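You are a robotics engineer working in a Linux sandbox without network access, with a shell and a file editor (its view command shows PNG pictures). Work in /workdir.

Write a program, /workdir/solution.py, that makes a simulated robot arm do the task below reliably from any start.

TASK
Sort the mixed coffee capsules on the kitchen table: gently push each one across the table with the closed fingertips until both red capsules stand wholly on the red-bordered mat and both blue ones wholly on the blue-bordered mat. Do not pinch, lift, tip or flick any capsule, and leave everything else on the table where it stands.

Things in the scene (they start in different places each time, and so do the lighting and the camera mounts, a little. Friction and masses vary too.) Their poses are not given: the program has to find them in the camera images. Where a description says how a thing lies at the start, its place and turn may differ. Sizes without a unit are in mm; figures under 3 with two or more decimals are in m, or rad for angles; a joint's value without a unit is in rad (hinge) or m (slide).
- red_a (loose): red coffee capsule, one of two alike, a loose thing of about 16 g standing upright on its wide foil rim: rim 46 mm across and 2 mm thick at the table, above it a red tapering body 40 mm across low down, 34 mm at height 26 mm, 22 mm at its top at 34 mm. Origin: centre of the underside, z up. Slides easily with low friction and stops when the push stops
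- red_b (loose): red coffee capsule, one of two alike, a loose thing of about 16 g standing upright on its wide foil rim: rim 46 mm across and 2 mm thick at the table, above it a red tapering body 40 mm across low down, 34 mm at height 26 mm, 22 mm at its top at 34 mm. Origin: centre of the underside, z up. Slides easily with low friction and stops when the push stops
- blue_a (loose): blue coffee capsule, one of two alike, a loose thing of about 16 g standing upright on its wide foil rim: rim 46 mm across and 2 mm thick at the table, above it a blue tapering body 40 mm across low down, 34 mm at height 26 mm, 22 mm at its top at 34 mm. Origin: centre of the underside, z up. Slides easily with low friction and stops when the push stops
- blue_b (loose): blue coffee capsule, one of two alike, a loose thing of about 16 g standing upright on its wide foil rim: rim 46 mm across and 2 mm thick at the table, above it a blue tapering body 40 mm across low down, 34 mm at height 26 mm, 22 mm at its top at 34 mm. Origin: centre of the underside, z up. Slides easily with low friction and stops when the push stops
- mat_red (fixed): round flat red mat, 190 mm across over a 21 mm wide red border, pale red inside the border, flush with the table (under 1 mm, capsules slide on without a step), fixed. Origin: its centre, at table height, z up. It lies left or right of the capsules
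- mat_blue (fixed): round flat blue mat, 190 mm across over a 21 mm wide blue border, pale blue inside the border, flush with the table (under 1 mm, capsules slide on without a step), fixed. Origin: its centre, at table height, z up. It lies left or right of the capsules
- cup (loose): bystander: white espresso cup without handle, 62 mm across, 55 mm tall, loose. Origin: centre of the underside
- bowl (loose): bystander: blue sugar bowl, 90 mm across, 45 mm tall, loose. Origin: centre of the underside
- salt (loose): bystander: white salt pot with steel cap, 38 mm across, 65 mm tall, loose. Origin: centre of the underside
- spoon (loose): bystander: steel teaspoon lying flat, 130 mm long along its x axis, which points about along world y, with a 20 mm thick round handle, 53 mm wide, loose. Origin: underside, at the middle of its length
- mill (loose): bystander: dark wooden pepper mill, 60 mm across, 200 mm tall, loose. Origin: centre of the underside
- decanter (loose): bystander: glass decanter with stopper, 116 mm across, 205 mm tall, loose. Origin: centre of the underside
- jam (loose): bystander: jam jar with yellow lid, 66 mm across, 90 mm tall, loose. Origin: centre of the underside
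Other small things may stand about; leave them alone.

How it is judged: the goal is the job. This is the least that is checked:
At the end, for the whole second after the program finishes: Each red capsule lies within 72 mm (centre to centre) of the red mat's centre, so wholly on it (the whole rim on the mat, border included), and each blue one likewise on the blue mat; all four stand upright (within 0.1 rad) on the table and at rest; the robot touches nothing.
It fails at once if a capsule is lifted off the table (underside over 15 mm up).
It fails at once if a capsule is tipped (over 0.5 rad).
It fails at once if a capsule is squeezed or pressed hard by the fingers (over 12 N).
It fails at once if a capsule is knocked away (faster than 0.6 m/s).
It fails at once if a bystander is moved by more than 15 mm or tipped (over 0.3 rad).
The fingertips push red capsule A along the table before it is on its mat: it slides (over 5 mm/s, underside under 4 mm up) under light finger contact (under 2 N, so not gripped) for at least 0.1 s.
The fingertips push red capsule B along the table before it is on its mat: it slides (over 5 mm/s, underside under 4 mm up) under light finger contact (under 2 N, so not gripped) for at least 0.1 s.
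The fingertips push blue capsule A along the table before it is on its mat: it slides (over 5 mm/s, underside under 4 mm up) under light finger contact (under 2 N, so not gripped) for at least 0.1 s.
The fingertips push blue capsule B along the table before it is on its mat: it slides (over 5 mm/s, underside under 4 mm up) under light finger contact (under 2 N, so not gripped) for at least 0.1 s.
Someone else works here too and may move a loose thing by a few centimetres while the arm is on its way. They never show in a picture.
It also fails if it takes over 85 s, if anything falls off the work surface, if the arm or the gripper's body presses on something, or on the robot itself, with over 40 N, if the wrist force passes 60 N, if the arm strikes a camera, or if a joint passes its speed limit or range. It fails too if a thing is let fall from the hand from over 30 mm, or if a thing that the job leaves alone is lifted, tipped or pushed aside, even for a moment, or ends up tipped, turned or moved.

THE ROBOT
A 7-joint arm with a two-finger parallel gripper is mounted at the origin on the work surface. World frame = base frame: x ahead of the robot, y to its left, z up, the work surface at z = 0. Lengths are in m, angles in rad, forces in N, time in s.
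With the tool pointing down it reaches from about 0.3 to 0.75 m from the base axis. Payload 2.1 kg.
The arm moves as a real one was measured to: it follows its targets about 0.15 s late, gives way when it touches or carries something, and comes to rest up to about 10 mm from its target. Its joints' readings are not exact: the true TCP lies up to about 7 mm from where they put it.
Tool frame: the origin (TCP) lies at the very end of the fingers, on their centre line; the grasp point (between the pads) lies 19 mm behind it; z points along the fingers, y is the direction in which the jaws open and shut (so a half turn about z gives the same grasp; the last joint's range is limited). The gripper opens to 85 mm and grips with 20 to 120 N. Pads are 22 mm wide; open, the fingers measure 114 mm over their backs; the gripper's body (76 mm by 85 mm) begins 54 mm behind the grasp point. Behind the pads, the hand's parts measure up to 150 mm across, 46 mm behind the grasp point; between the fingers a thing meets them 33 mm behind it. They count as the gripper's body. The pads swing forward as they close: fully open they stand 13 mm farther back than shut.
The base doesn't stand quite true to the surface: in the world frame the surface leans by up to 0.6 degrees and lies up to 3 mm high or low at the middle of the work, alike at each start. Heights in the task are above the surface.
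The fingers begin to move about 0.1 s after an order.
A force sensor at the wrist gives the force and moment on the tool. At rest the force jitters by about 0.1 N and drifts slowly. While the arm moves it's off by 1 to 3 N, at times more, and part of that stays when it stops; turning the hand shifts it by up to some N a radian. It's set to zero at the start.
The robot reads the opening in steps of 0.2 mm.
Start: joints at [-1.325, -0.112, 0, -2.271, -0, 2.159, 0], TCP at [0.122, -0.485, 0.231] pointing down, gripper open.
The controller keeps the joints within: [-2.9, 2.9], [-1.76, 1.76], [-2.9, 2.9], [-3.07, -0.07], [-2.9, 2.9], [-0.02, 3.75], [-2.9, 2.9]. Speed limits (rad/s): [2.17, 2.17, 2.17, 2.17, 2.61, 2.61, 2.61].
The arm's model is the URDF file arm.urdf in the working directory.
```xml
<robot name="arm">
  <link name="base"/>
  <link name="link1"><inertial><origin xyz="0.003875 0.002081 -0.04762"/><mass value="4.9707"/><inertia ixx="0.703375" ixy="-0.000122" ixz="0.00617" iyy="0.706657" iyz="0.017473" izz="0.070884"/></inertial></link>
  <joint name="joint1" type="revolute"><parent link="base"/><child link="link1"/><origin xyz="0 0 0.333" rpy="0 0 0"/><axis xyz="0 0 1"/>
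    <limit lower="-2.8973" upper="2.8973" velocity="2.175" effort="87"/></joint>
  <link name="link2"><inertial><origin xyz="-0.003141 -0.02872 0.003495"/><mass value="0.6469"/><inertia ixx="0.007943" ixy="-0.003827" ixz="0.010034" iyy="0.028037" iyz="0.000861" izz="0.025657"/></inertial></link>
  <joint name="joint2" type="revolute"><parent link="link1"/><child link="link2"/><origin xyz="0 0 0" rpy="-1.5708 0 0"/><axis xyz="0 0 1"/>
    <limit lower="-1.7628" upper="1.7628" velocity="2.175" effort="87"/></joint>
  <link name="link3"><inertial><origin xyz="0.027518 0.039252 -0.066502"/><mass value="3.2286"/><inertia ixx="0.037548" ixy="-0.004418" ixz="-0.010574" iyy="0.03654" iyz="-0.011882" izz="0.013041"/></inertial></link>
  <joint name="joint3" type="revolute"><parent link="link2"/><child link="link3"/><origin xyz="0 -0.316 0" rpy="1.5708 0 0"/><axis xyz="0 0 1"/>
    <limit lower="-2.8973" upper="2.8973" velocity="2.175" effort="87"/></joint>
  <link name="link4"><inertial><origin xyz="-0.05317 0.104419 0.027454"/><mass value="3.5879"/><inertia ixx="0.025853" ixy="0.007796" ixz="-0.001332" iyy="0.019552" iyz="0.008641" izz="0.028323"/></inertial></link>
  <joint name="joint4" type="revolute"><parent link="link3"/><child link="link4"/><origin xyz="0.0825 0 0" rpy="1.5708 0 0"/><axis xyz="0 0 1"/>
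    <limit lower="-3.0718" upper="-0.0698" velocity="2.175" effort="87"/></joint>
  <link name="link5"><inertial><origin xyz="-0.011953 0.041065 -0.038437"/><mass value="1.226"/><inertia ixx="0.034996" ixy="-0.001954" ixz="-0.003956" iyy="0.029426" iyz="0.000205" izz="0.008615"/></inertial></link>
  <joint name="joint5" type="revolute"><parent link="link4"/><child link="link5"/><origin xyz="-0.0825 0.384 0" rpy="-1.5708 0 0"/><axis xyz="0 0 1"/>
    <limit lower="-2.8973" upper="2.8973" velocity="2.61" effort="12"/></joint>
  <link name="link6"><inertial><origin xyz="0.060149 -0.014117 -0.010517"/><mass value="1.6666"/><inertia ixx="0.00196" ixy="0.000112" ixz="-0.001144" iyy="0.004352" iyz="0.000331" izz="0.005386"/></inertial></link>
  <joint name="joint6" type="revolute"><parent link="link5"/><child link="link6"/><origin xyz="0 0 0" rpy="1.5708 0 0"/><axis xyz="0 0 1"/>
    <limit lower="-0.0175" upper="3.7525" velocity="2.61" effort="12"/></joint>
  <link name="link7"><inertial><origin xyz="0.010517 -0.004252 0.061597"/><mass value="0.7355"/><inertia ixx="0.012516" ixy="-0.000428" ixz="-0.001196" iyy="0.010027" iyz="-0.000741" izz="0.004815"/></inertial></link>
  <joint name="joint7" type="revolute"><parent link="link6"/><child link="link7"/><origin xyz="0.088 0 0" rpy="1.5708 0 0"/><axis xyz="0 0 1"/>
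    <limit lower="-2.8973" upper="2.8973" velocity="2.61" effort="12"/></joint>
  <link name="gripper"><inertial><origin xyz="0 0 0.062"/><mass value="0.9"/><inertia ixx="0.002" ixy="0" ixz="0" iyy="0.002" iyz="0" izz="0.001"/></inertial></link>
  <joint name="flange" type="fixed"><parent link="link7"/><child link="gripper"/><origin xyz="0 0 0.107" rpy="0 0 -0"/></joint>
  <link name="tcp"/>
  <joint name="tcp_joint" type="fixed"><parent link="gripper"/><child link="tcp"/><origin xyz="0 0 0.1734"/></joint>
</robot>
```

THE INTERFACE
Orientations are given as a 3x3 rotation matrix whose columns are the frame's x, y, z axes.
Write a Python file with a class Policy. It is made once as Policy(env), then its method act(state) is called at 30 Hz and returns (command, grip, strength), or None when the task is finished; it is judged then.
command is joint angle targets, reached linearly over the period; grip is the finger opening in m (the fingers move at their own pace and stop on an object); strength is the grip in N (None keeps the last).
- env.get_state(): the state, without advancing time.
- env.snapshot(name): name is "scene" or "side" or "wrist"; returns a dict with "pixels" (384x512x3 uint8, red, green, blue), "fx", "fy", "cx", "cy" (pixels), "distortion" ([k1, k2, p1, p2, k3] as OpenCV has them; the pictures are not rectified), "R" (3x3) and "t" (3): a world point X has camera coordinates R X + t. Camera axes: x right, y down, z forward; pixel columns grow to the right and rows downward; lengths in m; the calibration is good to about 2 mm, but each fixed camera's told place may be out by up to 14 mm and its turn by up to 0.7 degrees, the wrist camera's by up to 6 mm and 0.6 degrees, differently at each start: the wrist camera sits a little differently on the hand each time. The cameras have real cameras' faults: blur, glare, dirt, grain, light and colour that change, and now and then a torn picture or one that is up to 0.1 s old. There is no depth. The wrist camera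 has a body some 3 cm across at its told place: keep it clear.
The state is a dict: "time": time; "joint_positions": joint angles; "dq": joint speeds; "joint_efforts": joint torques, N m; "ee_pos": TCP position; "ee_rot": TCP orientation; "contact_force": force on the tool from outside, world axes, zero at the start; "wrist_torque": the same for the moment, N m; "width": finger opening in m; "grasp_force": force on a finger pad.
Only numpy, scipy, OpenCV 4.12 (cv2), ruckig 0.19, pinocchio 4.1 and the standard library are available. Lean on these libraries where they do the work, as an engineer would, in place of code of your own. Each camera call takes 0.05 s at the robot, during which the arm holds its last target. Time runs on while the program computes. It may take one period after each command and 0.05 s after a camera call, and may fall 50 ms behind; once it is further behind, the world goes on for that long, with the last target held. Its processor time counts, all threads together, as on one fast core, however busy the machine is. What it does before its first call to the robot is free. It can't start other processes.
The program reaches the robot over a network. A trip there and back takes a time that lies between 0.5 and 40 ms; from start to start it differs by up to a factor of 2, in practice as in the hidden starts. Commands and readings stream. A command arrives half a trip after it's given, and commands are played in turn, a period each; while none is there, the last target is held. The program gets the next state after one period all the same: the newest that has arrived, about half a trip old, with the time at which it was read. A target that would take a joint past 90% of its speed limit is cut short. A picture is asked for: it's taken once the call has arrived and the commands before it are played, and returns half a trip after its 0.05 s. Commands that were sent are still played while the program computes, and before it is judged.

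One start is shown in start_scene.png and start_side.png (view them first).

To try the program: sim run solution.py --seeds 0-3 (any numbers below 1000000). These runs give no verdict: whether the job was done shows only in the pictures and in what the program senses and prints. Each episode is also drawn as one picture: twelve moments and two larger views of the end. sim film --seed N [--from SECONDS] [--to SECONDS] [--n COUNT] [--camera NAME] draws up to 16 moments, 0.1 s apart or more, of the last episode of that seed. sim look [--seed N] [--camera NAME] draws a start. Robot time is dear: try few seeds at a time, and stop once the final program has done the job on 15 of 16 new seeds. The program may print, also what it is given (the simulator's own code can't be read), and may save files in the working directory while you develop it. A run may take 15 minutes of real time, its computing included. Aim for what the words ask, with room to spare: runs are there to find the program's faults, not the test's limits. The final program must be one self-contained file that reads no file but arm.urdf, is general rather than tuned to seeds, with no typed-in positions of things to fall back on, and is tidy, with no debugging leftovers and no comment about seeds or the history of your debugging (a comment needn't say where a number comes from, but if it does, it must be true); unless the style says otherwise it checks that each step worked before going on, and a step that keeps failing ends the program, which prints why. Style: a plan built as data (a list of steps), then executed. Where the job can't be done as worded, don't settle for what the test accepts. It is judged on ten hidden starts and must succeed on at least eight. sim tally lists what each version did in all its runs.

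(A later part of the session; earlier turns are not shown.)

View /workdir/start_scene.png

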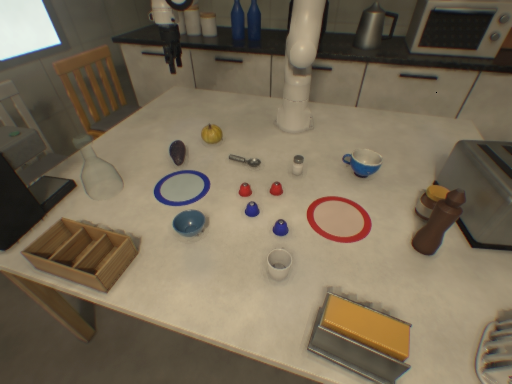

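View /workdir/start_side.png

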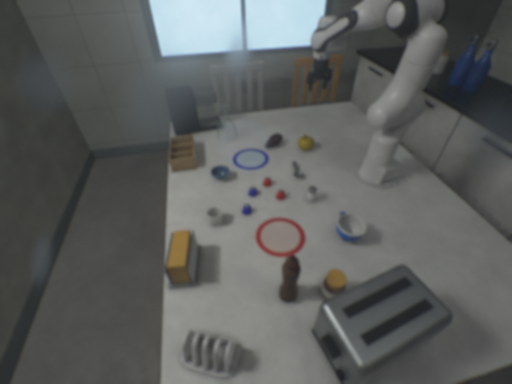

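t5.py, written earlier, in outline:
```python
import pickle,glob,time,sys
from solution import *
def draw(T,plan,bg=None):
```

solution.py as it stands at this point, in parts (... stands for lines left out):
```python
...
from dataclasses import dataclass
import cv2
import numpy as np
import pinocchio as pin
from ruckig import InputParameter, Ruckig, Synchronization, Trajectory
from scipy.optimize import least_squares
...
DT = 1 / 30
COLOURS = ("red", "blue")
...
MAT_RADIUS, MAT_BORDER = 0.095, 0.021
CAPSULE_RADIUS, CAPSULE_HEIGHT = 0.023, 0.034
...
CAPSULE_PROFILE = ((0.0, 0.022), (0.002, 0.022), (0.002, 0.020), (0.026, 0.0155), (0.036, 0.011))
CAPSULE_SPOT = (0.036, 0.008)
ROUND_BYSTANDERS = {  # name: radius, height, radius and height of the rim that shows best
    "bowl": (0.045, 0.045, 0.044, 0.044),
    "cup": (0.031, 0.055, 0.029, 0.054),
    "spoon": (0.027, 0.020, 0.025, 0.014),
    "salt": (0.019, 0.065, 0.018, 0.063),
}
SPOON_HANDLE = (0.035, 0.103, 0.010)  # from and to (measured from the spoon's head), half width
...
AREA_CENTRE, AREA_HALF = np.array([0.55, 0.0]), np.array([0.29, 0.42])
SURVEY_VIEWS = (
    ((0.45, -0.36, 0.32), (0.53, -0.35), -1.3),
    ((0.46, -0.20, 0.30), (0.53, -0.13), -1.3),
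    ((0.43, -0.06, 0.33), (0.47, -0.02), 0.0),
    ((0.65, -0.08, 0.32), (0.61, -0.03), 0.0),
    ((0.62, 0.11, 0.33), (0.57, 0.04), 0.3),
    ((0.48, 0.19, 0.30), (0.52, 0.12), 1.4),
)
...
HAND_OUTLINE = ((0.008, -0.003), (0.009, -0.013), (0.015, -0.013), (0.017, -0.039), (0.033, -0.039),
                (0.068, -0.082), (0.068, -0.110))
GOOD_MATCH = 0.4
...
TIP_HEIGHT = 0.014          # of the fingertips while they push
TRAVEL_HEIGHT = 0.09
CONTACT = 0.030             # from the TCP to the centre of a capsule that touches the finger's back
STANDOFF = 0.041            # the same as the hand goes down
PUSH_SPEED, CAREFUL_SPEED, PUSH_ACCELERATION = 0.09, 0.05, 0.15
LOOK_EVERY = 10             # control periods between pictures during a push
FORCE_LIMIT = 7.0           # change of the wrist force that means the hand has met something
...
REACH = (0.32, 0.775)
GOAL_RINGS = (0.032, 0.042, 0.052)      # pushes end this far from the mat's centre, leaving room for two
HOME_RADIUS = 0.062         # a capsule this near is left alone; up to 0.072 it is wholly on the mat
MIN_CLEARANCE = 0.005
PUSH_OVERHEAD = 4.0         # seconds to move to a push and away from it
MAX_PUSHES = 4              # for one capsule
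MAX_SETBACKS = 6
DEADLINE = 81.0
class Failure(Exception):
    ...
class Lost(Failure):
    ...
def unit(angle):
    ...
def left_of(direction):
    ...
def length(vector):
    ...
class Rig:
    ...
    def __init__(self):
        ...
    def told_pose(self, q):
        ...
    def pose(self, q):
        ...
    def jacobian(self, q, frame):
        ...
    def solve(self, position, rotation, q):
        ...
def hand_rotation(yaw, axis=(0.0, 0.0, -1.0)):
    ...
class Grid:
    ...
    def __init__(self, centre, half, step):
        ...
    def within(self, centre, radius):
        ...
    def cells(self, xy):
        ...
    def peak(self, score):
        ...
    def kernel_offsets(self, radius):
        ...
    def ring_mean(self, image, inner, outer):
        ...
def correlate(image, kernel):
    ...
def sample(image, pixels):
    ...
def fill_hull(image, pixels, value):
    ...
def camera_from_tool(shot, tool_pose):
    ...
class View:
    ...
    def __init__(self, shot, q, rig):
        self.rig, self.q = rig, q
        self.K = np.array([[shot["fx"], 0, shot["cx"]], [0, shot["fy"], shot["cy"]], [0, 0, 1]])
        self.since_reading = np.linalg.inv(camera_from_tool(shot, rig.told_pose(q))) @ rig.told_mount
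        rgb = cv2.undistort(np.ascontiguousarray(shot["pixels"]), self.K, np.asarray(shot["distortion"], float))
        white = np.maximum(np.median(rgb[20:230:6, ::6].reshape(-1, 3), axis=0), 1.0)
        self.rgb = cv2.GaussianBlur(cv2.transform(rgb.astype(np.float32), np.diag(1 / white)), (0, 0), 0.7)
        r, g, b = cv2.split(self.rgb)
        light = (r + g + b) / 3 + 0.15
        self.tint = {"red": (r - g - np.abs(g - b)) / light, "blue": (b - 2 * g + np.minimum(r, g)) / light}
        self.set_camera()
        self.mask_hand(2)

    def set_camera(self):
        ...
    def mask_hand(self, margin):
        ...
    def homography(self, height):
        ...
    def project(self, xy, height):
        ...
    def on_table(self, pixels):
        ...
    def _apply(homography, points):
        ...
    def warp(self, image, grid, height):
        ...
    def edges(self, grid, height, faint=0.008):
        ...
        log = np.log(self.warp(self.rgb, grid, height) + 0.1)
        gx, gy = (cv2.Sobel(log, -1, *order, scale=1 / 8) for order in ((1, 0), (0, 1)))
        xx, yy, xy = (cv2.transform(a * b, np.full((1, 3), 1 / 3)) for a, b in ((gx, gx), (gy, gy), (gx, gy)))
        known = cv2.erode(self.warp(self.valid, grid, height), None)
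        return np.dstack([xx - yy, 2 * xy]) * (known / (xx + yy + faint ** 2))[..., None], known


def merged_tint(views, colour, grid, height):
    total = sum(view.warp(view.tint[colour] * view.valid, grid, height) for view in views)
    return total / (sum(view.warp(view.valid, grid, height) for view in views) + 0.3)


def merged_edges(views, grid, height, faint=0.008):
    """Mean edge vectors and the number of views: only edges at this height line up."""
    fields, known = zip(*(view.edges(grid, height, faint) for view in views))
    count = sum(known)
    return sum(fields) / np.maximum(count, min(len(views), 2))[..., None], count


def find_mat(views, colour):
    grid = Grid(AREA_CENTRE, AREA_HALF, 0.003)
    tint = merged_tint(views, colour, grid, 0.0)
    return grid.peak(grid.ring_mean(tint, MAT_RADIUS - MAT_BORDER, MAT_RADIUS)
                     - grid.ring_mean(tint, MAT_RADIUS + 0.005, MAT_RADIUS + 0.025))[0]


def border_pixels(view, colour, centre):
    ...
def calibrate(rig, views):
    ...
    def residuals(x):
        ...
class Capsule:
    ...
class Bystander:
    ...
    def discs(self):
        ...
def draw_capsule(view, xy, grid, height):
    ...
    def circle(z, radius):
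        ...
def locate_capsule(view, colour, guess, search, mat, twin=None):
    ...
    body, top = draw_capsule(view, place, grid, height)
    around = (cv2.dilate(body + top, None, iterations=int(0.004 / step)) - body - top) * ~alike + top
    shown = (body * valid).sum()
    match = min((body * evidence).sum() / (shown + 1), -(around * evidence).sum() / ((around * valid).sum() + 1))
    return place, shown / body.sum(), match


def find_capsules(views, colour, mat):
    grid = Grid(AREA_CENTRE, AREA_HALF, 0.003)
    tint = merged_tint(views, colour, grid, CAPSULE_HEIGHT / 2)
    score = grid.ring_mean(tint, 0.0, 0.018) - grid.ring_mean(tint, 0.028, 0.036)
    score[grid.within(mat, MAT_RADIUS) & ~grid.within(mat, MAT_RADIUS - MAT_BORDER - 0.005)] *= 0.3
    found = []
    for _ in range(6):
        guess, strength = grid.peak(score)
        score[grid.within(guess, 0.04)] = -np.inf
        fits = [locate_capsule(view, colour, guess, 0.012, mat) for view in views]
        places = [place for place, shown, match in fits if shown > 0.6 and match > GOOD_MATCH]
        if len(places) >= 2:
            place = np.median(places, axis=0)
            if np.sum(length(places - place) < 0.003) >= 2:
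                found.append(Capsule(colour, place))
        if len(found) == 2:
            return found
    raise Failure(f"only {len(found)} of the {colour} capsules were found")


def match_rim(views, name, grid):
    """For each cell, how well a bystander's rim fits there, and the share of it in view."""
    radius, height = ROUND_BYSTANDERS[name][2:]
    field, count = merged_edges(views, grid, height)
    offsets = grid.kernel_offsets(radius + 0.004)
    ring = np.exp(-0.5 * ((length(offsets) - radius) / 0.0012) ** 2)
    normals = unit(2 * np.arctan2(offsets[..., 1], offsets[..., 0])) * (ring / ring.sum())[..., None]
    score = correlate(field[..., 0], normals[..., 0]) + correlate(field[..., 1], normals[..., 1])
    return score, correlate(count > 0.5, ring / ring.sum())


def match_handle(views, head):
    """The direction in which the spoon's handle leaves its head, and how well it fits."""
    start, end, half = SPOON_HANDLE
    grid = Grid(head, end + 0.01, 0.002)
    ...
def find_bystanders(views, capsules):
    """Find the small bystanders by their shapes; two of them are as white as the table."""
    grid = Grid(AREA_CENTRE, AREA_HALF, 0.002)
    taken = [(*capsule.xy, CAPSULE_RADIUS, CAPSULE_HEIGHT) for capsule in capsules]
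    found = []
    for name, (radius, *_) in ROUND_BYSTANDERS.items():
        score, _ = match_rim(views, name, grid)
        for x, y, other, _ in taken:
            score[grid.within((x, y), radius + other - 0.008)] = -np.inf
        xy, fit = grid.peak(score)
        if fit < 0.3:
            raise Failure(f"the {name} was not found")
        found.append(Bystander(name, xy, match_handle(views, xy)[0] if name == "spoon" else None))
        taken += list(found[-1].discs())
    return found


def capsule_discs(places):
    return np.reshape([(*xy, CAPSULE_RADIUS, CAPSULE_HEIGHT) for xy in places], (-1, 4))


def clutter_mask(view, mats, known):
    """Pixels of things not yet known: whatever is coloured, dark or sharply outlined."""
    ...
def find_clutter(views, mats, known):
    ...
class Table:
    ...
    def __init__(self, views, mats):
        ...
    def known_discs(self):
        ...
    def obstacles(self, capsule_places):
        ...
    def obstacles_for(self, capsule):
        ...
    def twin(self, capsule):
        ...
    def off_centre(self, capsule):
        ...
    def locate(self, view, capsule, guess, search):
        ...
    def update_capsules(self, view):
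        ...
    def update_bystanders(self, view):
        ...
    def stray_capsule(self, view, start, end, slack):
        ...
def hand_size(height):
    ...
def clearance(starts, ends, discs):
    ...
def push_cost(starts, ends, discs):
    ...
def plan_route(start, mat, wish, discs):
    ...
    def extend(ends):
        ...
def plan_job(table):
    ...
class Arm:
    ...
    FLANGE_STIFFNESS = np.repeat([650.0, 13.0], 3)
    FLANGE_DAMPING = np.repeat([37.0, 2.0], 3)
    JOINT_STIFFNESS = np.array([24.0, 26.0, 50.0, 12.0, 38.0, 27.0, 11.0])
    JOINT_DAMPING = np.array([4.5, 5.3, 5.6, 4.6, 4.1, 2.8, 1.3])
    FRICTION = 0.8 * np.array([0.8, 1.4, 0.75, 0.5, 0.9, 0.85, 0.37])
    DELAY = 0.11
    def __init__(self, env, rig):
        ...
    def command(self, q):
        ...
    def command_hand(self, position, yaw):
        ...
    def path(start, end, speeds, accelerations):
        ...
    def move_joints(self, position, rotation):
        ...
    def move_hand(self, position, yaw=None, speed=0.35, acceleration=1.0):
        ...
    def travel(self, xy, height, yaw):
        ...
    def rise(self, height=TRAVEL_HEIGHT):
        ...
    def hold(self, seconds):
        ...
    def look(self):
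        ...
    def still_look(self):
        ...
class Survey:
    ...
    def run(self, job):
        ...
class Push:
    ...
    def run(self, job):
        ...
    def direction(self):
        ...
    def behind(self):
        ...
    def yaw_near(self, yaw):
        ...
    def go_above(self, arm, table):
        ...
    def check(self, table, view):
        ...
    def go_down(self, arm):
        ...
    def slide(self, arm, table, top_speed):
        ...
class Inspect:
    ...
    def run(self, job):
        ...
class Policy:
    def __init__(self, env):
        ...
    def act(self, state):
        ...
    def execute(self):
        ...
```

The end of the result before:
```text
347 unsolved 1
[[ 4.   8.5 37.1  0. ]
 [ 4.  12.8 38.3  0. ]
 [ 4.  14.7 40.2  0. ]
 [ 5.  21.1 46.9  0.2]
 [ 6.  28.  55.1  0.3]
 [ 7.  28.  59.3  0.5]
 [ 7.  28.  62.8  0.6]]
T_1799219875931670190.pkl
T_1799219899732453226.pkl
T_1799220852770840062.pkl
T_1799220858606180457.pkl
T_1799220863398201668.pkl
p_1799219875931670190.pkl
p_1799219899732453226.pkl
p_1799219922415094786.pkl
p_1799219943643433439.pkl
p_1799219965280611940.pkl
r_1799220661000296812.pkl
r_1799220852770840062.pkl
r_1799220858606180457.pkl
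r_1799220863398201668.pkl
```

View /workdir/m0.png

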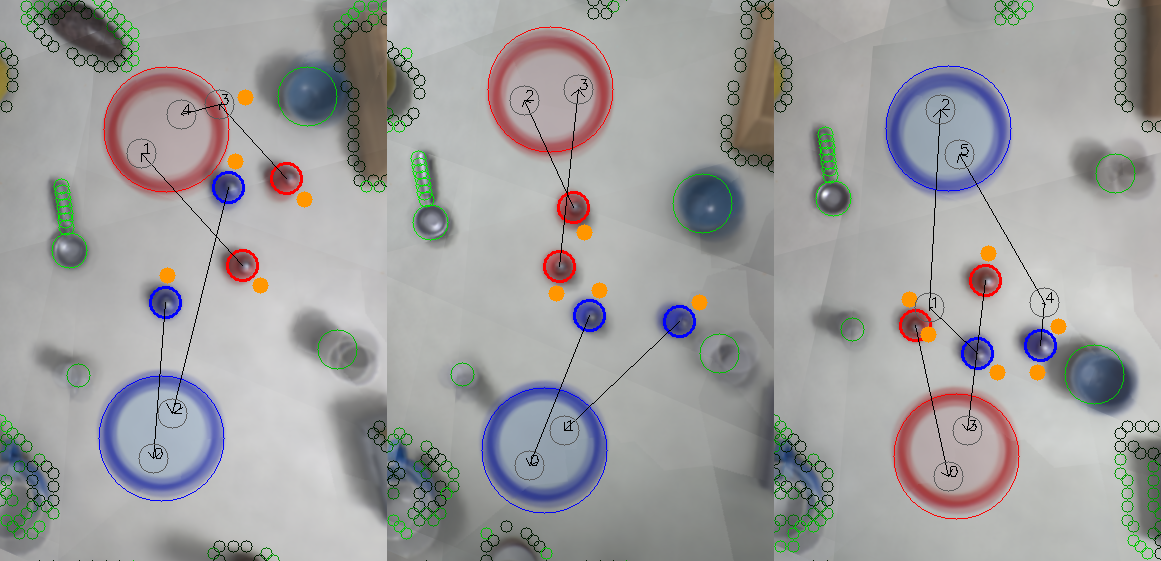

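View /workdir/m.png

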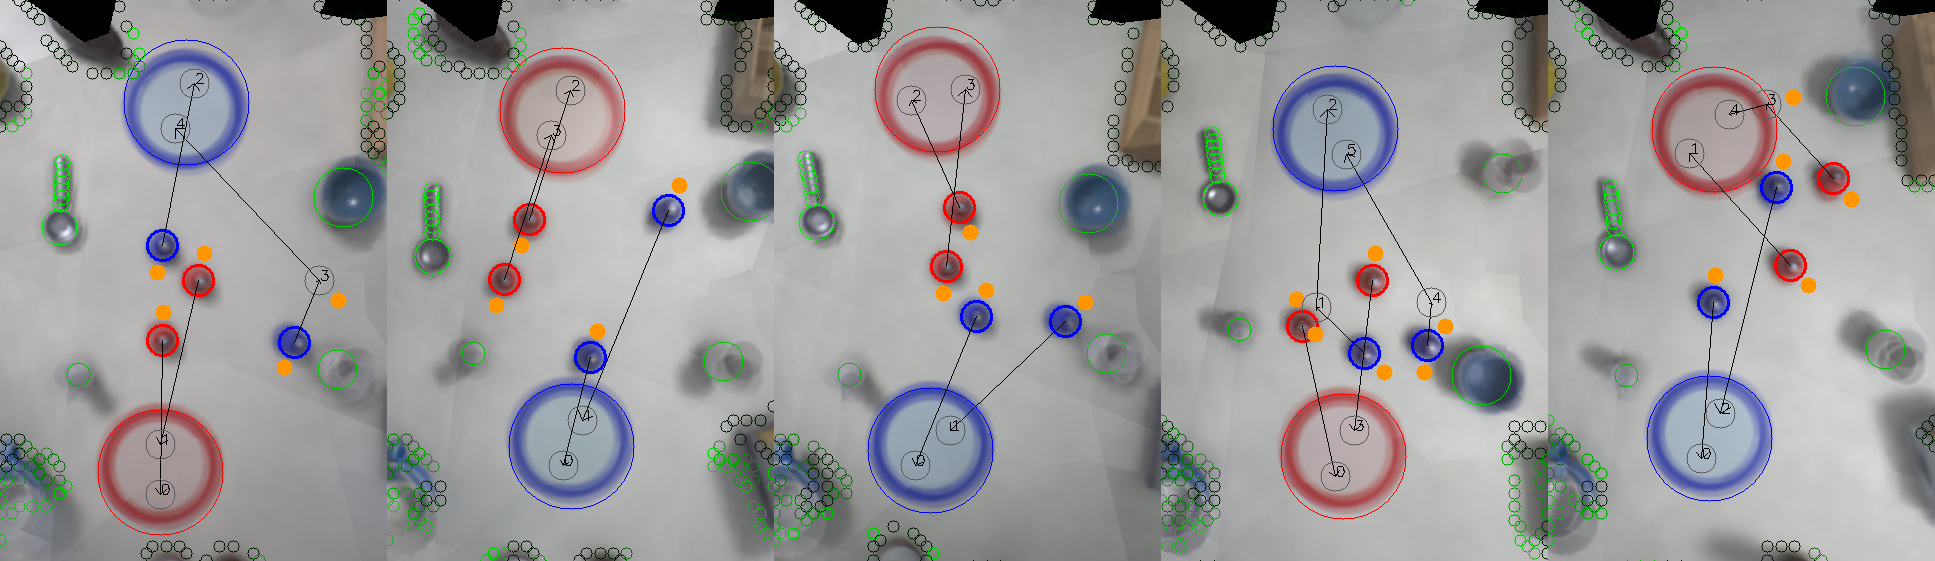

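```bash
cd /workdir; cat > t8.py <<'E'
from t5 import *
import copy,io,contextlib,collections
rng=np.random.default_rng(0); C=collections.Counter()
for f in sorted(glob.glob('data/r_*'))[-int(sys.argv[1]):]:
    L=pickle.load(open(f,'rb')); rig=Rig(); rig.told_mount=L['rig'][0]
    V=[View(s[0],s[1]['joint_positions'],rig) for s in L['shots'][:6]]
    T=Table(V,calibrate(rig,V)); s=L['shots'][6]; v=View(s[0],s[1]['joint_positions'],rig); seen=T.update_capsules(v)
    for i,c in enumerate(T.capsules):
        if c not in seen: continue
        for k in range(12):
            T2=copy.deepcopy(T); d=unit(rng.uniform(0,6.3))*rng.uniform(.012,.05); T2.capsules[i].xy=c.xy+d
            stray=T2.stray_capsule(v,c.xy-[0,.04],c.xy+[0,.04],.005)
            try: sn=T2.update_capsules(v); e=length(T2.capsules[i].xy-c.xy); r='found' if e<.003 else ('WRONG' if T2.capsules[i] in sn else 'unseen')
            except Lost: r='lost'
            C[r,'stray' if stray else 'nostray']+=1
            if r=='WRONG' or (r=='unseen' and not stray): print(r,length(d),e)
    for s in L['shots'][6:]:
        if s[2] is None or not .08<s[2][2]<.1: continue
        v=View(s[0],s[1]['joint_positions'],rig)
        for i,b in enumerate(T.bystanders):
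            uv=v.project(b.xy,.05)
            if not(40<uv[0]<470 and 40<uv[1]<230): continue
            for k in range(5):
                T2=copy.deepcopy(T); T2.bystanders[i].xy=b.xy+unit(rng.uniform(0,6.3))*rng.uniform(.015,.04)
                with contextlib.redirect_stdout(io.StringIO()): T2.update_bystanders(v)
                C[b.name,len(T2.bystanders)>4 and bool(length(T2.bystanders[-1].xy-b.xy)<.004)]+=1
print(C)
E
python t8.py 3; cat solution.py tail.py > dev.py; for s in 7 11 12 25; do sim run dev.py --seeds $s | cut -c1-170; done
```

```text
Counter({('found', 'stray'): 75, ('found', 'nostray'): 5, ('bowl', False): 5, ('bowl', True): 5, ('unseen', 'stray'): 4, ('salt', False): 4, ('salt', True): 1})
seed 7: ran (84.19 s, 2.86 s of it while the program computed)
  peaks (forces smoothed over 0.04 s; joint_speed as a share of its limit): {'wrist_N': 4.51, 'joint_speed': 0.57}
  printed:
    Setback at 8.3 s: only 1 of the red capsules were found.
    Setback at 17.6 s: only 1 of the red capsules were found.
    Setback at 26.8 s: only 1 of the red capsules were found.
    Setback at 36.0 s: only 1 of the red capsules were found.
    Setback at 45.3 s: only 1 of the red capsules were found.
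    Setback at 54.6 s: only 1 of the red capsules were found.
    plan 4
    63.8-74.7 red [697.  47.]->[ 498. -266.] gap 30 err [-1.  1.] 2,38,z13,m0.8 -1,29,z14,m0.8 -1,29,z14,m0.8 -1,29,z14,m0.8 -1,29,z14,m0.8 -1,29,z14,m0.8 -1,29,z14,m0.8 
    74.7-82.6 blue [429. 113.]->[522. 316.] gap 29 err [ 0. -1.] -0,-35,z15,m0.8 1,-30,z14,m0.9 1,-30,z14,m0.9 1,-30,z14,m0.9 0,-30,z14,m0.9 0,-30,z14,m0.8 1,-30,z14,m0.8
    Stopped: out of time.
    max dF 1.7600272760451818 min z 0.011904720345276707
seed 7 drawn, picture: /workdir/pics/film_13_7.png
1 run
seed 11: ran (43.97 s, 0.63 s of it while the program computed)
  peaks (forces smoothed over 0.04 s; joint_speed as a share of its limit): {'wrist_N': 4.5, 'joint_speed': 0.56}
  printed:
    plan 4
    8.3-15.9 red [538. 114.]->[485. 290.] gap 81 err [ 2. -1.] 0,-36,z15,m0.9 1,-30,z13,m0.9 1,-30,z13,m0.9 0,-30,z14,m0.8 1,-30,z14,m0.9 1,-29,z15,m0.9 1,-30,z14,m0.8
    15.9-25.2 blue [683.  45.]->[ 509. -253.] gap 32 err [1. 0.] 1,36,z13,m0.9 1,30,z14,m0.9 0,30,z14,m0.8 0,30,z14,m0.8 0,30,z14,m0.8 0,30,z14,m0.8 0,30,z14,m0.8 0,30,z1
    25.2-33.7 red [503. -82.]->[485. 216.] gap 27 err [ 1. -2.] -0,-35,z14,m0.9 1,-30,z13,m0.9 1,-30,z14,m0.9 1,-30,z14,m0.9 1,-30,z14,m0.9 1,-30,z14,m0.9 1,-30,z14,m0.9 
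    33.7-40.0 blue [ 413. -119.]->[ 445. -230.] gap 18 err [-2.  1.] 1,35,z15,m0.8 -0,30,z14,m0.8 -1,29,z14,m0.8 -1,29,z14,m0.8 -1,29,z14,m0.8
    Done. Distances from the mats' centres in mm: red 44, red 30, blue 32, blue 44.
    max dF 2.0228461841013528 min z 0.01213690947800945
seed 11 drawn, picture: /workdir/pics/film_14_11.png
1 run
seed 12: ran (44.22 s, 0.67 s of it while the program computed)
  peaks (forces smoothed over 0.04 s; joint_speed as a share of its limit): {'wrist_N': 4.51, 'joint_speed': 0.65}
  printed:
    plan 4
    8.3-16.5 red [ 612. -114.]->[ 531. -288.] gap 34 err [-2.  1.] 1,37,z15,m0.9 -0,30,z13,m0.9 -1,30,z14,m0.9 -1,30,z14,m0.9 -1,29,z14,m0.9 -2,29,z14,m0.8 -1,30,z14,m0.8
    16.5-24.0 blue [444.  97.]->[452. 287.] gap 30 err [ 2. -2.] 0,-38,z15,m0.8 1,-29,z14,m0.9 1,-29,z14,m0.9 1,-29,z14,m0.9 1,-29,z14,m0.9 1,-29,z14,m0.8 1,-28,z14,m0.8 
    24.0-32.7 blue [683.  37.]->[526. 287.] gap 21 err [-3. -5.] 1,-36,z13,m0.8 0,-29,z14,m0.9 0,-29,z14,m0.9 0,-29,z14,m0.9 -0,-29,z14,m0.9 -0,-29,z14,m0.9 -1,-29,z14,m0
    32.7-40.3 red [519. -23.]->[ 485. -237.] gap 20 err [3. 1.] -0,35,z15,m0.9 1,30,z13,m0.9 2,30,z13,m0.9 2,30,z14,m0.9 2,29,z14,m0.9 2,29,z15,m0.9 1,30,z14,m0.8 1,29,z1
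    Done. Distances from the mats' centres in mm: red 30, red 42, blue 30, blue 40.
    max dF 1.720527310348943 min z 0.012253299272871478
seed 12 drawn, picture: /workdir/pics/film_15_12.png
1 run
seed 25: ran (47.8 s, 0.84 s of it while the program computed)
  peaks (forces smoothed over 0.04 s; joint_speed as a share of its limit): {'wrist_N': 4.56, 'joint_speed': 0.65}
  printed:
    plan 4
    8.3-17.5 blue [595. -86.]->[ 476. -310.] gap 23 err [-2.  1.] 2,38,z14,m0.8 -0,30,z13,m0.9 -1,30,z14,m0.9 -2,30,z14,m0.8 -2,30,z14,m0.8 -2,29,z14,m0.8 -2,29,z14,m0.8 
    17.5-26.1 red [544. -27.]->[487. 258.] gap 57 err [ 0. -1.] 0,-40,z15,m0.8 -0,-30,z13,m0.9 -0,-30,z14,m0.9 -0,-30,z14,m0.8 -0,-30,z14,m0.9 -0,-30,z13,m0.9 0,-30,z13,m
    26.1-35.6 red [ 485. -137.]->[487. 184.] gap 27 err [-1. -1.] 1,-38,z14,m0.9 0,-30,z14,m0.9 0,-30,z14,m0.9 -0,-30,z14,m0.9 -0,-30,z14,m0.9 -0,-30,z14,m0.9 0,-30,z13,m
    35.6-43.8 blue [671. -66.]->[ 476. -236.] gap 27 err [ 3. -1.] 1,36,z13,m0.8 -0,30,z14,m0.8 2,30,z14,m0.8 2,29,z14,m0.8 2,29,z14,m0.8 1,29,z14,m0.8 1,30,z14,m0.8 1,29
    Done. Distances from the mats' centres in mm: red 43, red 30, blue 41, blue 31.
    max dF 2.1122442171349056 min z 0.011838504436790997
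seed 25 drawn, picture: /workdir/pics/film_16_25.png
1 run
```

```bash
cd /workdir; cat > t9.py <<'E'
from t5 import *
import solution as S
f=sorted(glob.glob('data/r_*'))[-4]
L=pickle.load(open(f,'rb')); rig=Rig(); rig.told_mount=L['rig'][0]
V=[View(s[0],s[1]['joint_positions'],rig) for s in L['shots'][:6]]; mats=calibrate(rig,V)
g=Grid(AREA_CENTRE,AREA_HALF,.003); t=merged_tint(V,'red',g,.017)
o=S.locate_capsule
def lc(*a):
    r=o(*a); print(a[2]*1e3,r[0]*1e3,round(float(r[1]),2),round(float(r[2]),2)); return r
S.locate_capsule=lc
try: find_capsules(V,'red',mats['red'])
except Failure: pass
im=[s[0]['pixels'][...,::-1] for s in L['shots'][:6]]
cv2.imwrite('m.png',np.vstack([np.hstack(im[:3]),np.hstack(im[3:])])); cv2.imwrite('m0.png',cv2.resize((t*255).clip(0,255).astype(np.uint8),None,fx=3,fy=3))
E
python t9.py
```

View /workdir/m.png

View /workdir/m0.png

```text
[556.4 -17.8] [556.4 -17.8] 0.0 0.0
[556.4 -17.8] [556.7 -19.6] 1.0 0.82
[556.4 -17.8] [556.7 -19.6] 1.0 0.77
[556.4 -17.8] [557.3 -19.8] 1.0 0.76
[556.4 -17.8] [557.4 -19.3] 1.0 0.64
[556.4 -17.8] [557.1 -18.8] 1.0 0.76
[ 543.  -284.1] [ 532.  -280.1] 1.0 0.01
[ 543.  -284.1] [ 539.  -295.1] 0.0 0.0
[ 543.  -284.1] [ 554.  -287.1] 1.0 0.32
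[ 543.  -284.1] [ 554.  -282.7] 1.0 0.12
[ 543.  -284.1] [ 551.6 -286.8] 1.0 0.31
[ 543.  -284.1] [ 543.  -284.1] 0.0 0.0
[ 482.4 -299.3] [ 493.4 -297.8] 1.0 0.12
[ 482.4 -299.3] [ 486.4 -310.3] 0.0 0.0
[ 482.4 -299.3] [ 478.4 -310.3] 1.0 0.28
[ 482.4 -299.3] [ 478.4 -310.3] 1.0 0.29
[ 482.4 -299.3] [ 471.4 -296. ] 1.0 0.13
[ 482.4 -299.3] [ 482.4 -299.3] 0.0 0.0
[ 464.9 -143.5] [ 474.2 -143.8] 0.83 0.47
[ 464.9 -143.5] [ 468.9 -154.5] 1.0 0.11
[ 464.9 -143.5] [ 468.9 -154.5] 1.0 0.28
[ 464.9 -143.5] [ 468.9 -154.5] 1.0 0.17
[ 464.9 -143.5] [ 468.9 -154.5] 1.0 0.41
[ 464.9 -143.5] [ 464.9 -143.5] 0.0 0.0
[507.  324.1] [507.  324.1] 0.0 0.0
[507.  324.1] [507.  324.1] 0.0 0.0
[507.  324.1] [503.  335.1] 1.0 -1.0
[507.  324.1] [503.  335.1] 1.0 -0.95
[507.  324.1] [503.  313.1] 1.0 -1.0
[507.  324.1] [511.  335.1] 0.0 0.0
[475. 300.] [475. 300.] 0.0 0.0
[475. 300.] [475. 300.] 0.0 0.0
[475. 300.] [485. 306.] 1.0 -0.9
[475. 300.] [465. 306.] 1.0 -0.98
[475. 300.] [471. 289.] 1.0 -1.0
[475. 300.] [479. 311.] 0.79 -1.0
```

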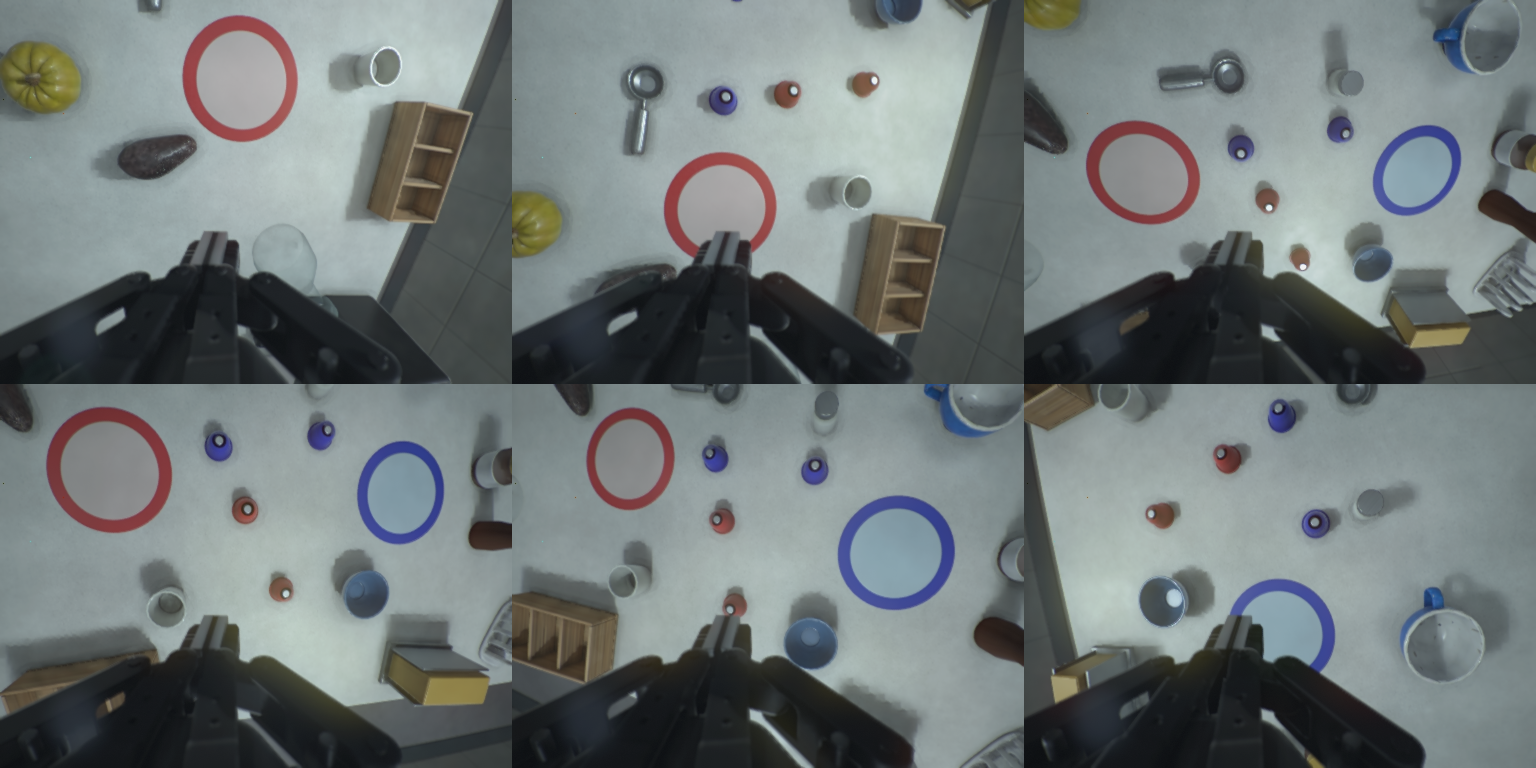

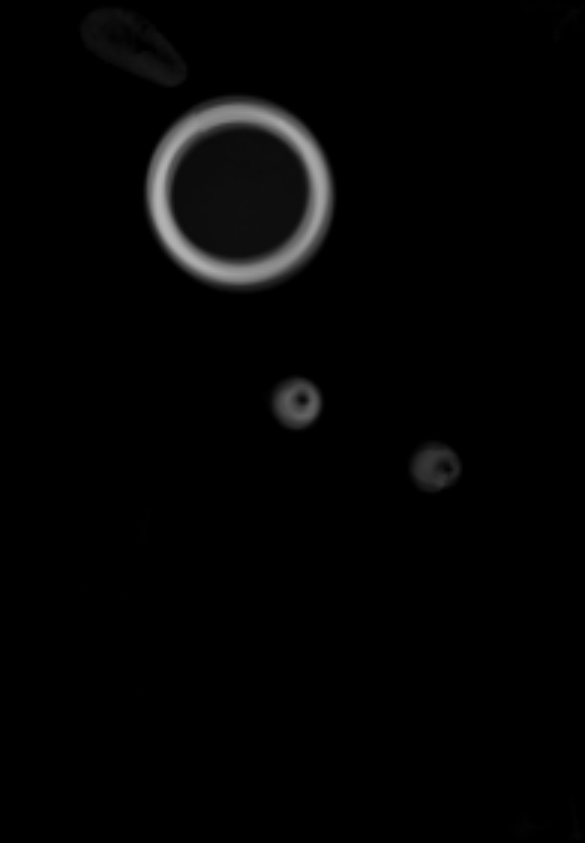

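```bash
cd /workdir; python - <<'E'
s=open('solution.py').read()
def rep(a,b):
    global s
    assert s.count(a)==1,a
    s=s.replace(a,b)
rep("""        self.tint = {"red": (r - g - np.abs(g - b)) / light, "blue": (b - 2 * g + np.minimum(r, g)) / light}
""","""        excess = {"red": r - np.maximum(g, b), "blue": b - g - np.maximum(g - r, 0)}    # teal is not blue
        self.tint = {colour: np.maximum(excess[colour] / light, -0.05) for colour in COLOURS}
""")
a=s.index("def merged_tint"); b=s.index("def merged_edges")
s=s[:a]+'''def merged(views, images, grid, height):
    """The mean of one image from each view, laid on a level plane."""
    total = sum(view.warp(image * view.valid, grid, height) for view, image in zip(views, images))
    return total / (sum(view.warp(view.valid, grid, height) for view in views) + 0.3)


'''+s[b:]
rep("merged_tint(views, colour, grid, 0.0)","merged(views, [view.tint[colour] for view in views], grid, 0.0)")
a=s.index("def find_capsules"); b=s.index("def match_rim")
s=s[:a]+'''def find_capsules(views, colour, mat):
    """The two coloured spots that look most like a capsule from all sides."""
    tints = [view.tint[colour].copy() for view in views]
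    border = mat + (MAT_RADIUS - MAT_BORDER / 2) * unit(np.linspace(0, 2 * np.pi, 49))
    square = (MAT_BORDER / 2 + 0.003) * unit(np.arange(8) * np.pi / 4)
    for view, tint in zip(views, tints):
        for a, b in zip(border, border[1:]):
            fill_hull(tint, view.project(np.r_[a + square, b + square], 0.0), 0)
    grid = Grid(AREA_CENTRE, AREA_HALF, 0.003)
    tint = merged(views, tints, grid, CAPSULE_HEIGHT / 2)
    score = grid.ring_mean(tint, 0.0, 0.018) - grid.ring_mean(tint, 0.028, 0.036)
    found = []
    for _ in range(8):
        guess = grid.peak(score)[0]
        score[grid.within(guess, 0.04)] = -np.inf
        twin = found[0][1] if found else None
        fits = [locate_capsule(view, colour, guess, 0.016, mat, twin) for view in views]
        fits = [(*place, match) for place, shown, match in fits if shown > 0.6]
        if len(fits) >= 2:
            *place, match = np.median(fits, axis=0)
            if match > GOOD_MATCH and np.median(length(np.array(fits)[:, :2] - place)) < 0.003:
                found.append((match, np.array(place)))
        if sum(match > 0.6 for match, _ in found) == 2:
            break
    if len(found) < 2:
        raise Failure(f"only {len(found)} of the {colour} capsules were found")
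    return [Capsule(colour, place) for _, place in sorted(found, key=lambda fit: -fit[0])[:2]]


'''.replace("square","pad")+s[b:]
a=s.index("    taken = [(*capsule.xy"); b=s.index("def capsule_discs")
s=s[:a]+'''    scores = {name: match_rim(views, name, grid)[0] for name in ROUND_BYSTANDERS}
    found, taken = [], capsule_discs(capsule.xy for capsule in capsules)
    while scores:
        for name, score in scores.items():
            for x, y, radius, _ in taken:
                score[grid.within((x, y), ROUND_BYSTANDERS[name][0] + radius - 0.008)] = -np.inf
        name = max(scores, key=lambda name: scores[name].max())
        xy, fit = grid.peak(scores.pop(name))
        if fit < 0.3:
            raise Failure(f"the {name} was not found")
        found.append(Bystander(name, xy, match_handle(views, xy)[0] if name == "spoon" else None))
        taken = found[-1].discs()
    return found


'''+s[b:]
open('solution.py','w').write(s)
E
cat > t10.py <<'E'
from t5 import *
import solution as S
def surveys():
    for f in sorted(glob.glob('data/p_*')):
        sh,log=pickle.load(open(f,'rb')); rig=Rig(); rig.told_mount=camera_from_tool(sh[-1][1],rig.told_pose(sh[-1][2]['joint_positions']))
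        yield rig,[View(s,st['joint_positions'],rig) for n,s,st in sh[1:6]],[(s,st) for n,s,st in sh[6:]]
    for f in sorted(glob.glob('data/r_*'))[1:]:
        L=pickle.load(open(f,'rb')); rig=Rig(); rig.told_mount=L['rig'][0]
        yield rig,[View(s[0],s[1]['joint_positions'],rig) for s in L['shots'][:6]],L['shots'][6:]
if __name__=='__main__':
  for rig,V,rest in surveys():
    t0=time.process_time(); T=Table(V,calibrate(rig,V)); o=[f'{time.process_time()-t0:.2f}s']
    for c in T.capsules:
        m=[r[2] for v in V if (r:=T.locate(v,c,c.xy,.01))[1]>.6]; g=Grid(c.xy,.012,.002)
        lv=[np.percentile(v.warp(v.tint[c.colour],g,.012),75) for v in V if v.warp(v.valid,g,.012).min()>.9]
        o.append(f'{c.colour[0]}{len(m)} {min(m):.2f}/{np.median(m):.2f} t{min(lv):.2f}')
    g=Grid(AREA_CENTRE,AREA_HALF,.002); D=T.known_discs()
    for b in T.bystanders:
        s=match_rim(V,b.name,g)[0]; a=s[g.within(b.xy,.004)].max()
        for x,y,r,h in D: s[g.within((x,y),r+.012)]=-1
        o.append(f'{b.name} {a:.2f}/{s.max():.2f}')
    pale=[]
    for r in rest[::2]:
        v=View(r[0],r[1]['joint_positions'],rig)
        for c in COLOURS:
            g=Grid(T.mats[c],.05,.004); ok=v.warp(v.valid,g,0)>.9
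            if ok.mean()>.8: pale.append(np.percentile(v.warp(v.tint[c],g,0)[ok],40))
    print(' | '.join(o),f'pale {max(pale+[0]):.2f}')
E
OMP_NUM_THREADS=1 python t10.py
```

```text
0.57s | r5 0.67/0.68 t0.55 | r5 0.63/0.67 t0.50 | b5 0.67/0.79 t0.48 | b5 0.72/0.75 t0.68 | bowl 0.90/0.32 | spoon 0.84/0.43 | cup 0.79/0.37 | salt 0.71/0.30 pale 0.04
0.58s | r5 0.69/0.79 t0.46 | r5 0.67/0.71 t0.54 | b5 0.72/0.82 t0.43 | b4 0.78/0.79 t0.37 | spoon 0.84/0.50 | cup 0.79/0.33 | salt 0.73/0.47 | bowl 0.66/0.33 pale 0.00
0.57s | r5 0.69/0.73 t0.57 | r5 0.67/0.69 t0.56 | b5 0.73/0.76 t0.72 | b5 0.67/0.72 t0.54 | bowl 0.95/0.38 | spoon 0.86/0.41 | cup 0.78/0.43 | salt 0.68/0.41 pale 0.01
0.55s | r5 0.68/0.73 t0.62 | r5 0.62/0.70 t0.57 | b5 0.66/0.78 t0.46 | b5 0.36/0.77 t0.36 | bowl 0.89/0.33 | spoon 0.86/0.46 | cup 0.84/0.32 | salt 0.78/0.48 pale 0.06
0.55s | r5 0.65/0.71 t0.42 | r4 0.65/0.71 t0.53 | b5 0.72/0.81 t0.52 | b5 0.71/0.76 t0.49 | bowl 0.87/0.31 | cup 0.83/0.38 | spoon 0.83/0.53 | salt 0.73/0.50 pale 0.00
0.65s | r5 0.68/0.73 t0.44 | r5 0.65/0.71 t0.43 | b5 0.73/0.81 t0.50 | b5 0.69/0.75 t0.50 | bowl 0.87/0.34 | cup 0.84/0.35 | spoon 0.82/0.52 | salt 0.72/0.47 pale 0.01
0.62s | r5 0.67/0.73 t0.57 | r5 0.69/0.72 t0.54 | b5 0.71/0.76 t0.72 | b5 0.69/0.71 t0.54 | bowl 0.95/0.39 | spoon 0.88/0.41 | cup 0.79/0.43 | salt 0.68/0.38 pale 0.02
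0.60s | r5 0.68/0.73 t0.62 | r5 0.63/0.71 t0.56 | b5 0.32/0.78 t0.39 | b5 0.64/0.76 t0.47 | bowl 0.90/0.35 | spoon 0.86/0.43 | cup 0.84/0.36 | salt 0.77/0.51 pale 0.05
0.62s | r5 0.77/0.82 t0.34 | r5 0.64/0.79 t0.37 | b4 0.64/0.73 t0.41 | b5 0.66/0.70 t0.40 | bowl 0.91/0.30 | spoon 0.82/0.51 | cup 0.80/0.34 | salt 0.75/0.50 pale 0.07
0.60s | r5 0.64/0.68 t0.58 | r5 0.60/0.62 t0.28 | b4 0.71/0.77 t0.56 | b5 0.61/0.69 t0.50 | bowl 0.97/0.36 | cup 0.83/0.41 | spoon 0.81/0.44 | salt 0.80/0.49 pale 0.08
0.62s | r6 0.68/0.72 t0.58 | r5 0.64/0.69 t0.54 | b5 0.73/0.79 t0.60 | b4 0.74/0.76 t0.55 | bowl 0.92/0.36 | cup 0.86/0.43 | spoon 0.76/0.58 | salt 0.62/0.44 pale 0.05
0.62s | r5 0.67/0.78 t0.60 | r5 0.65/0.72 t0.57 | b4 0.73/0.80 t0.50 | b5 0.77/0.79 t0.50 | bowl 0.89/0.34 | cup 0.80/0.34 | spoon 0.77/0.52 | salt 0.71/0.50 pale 0.05
```

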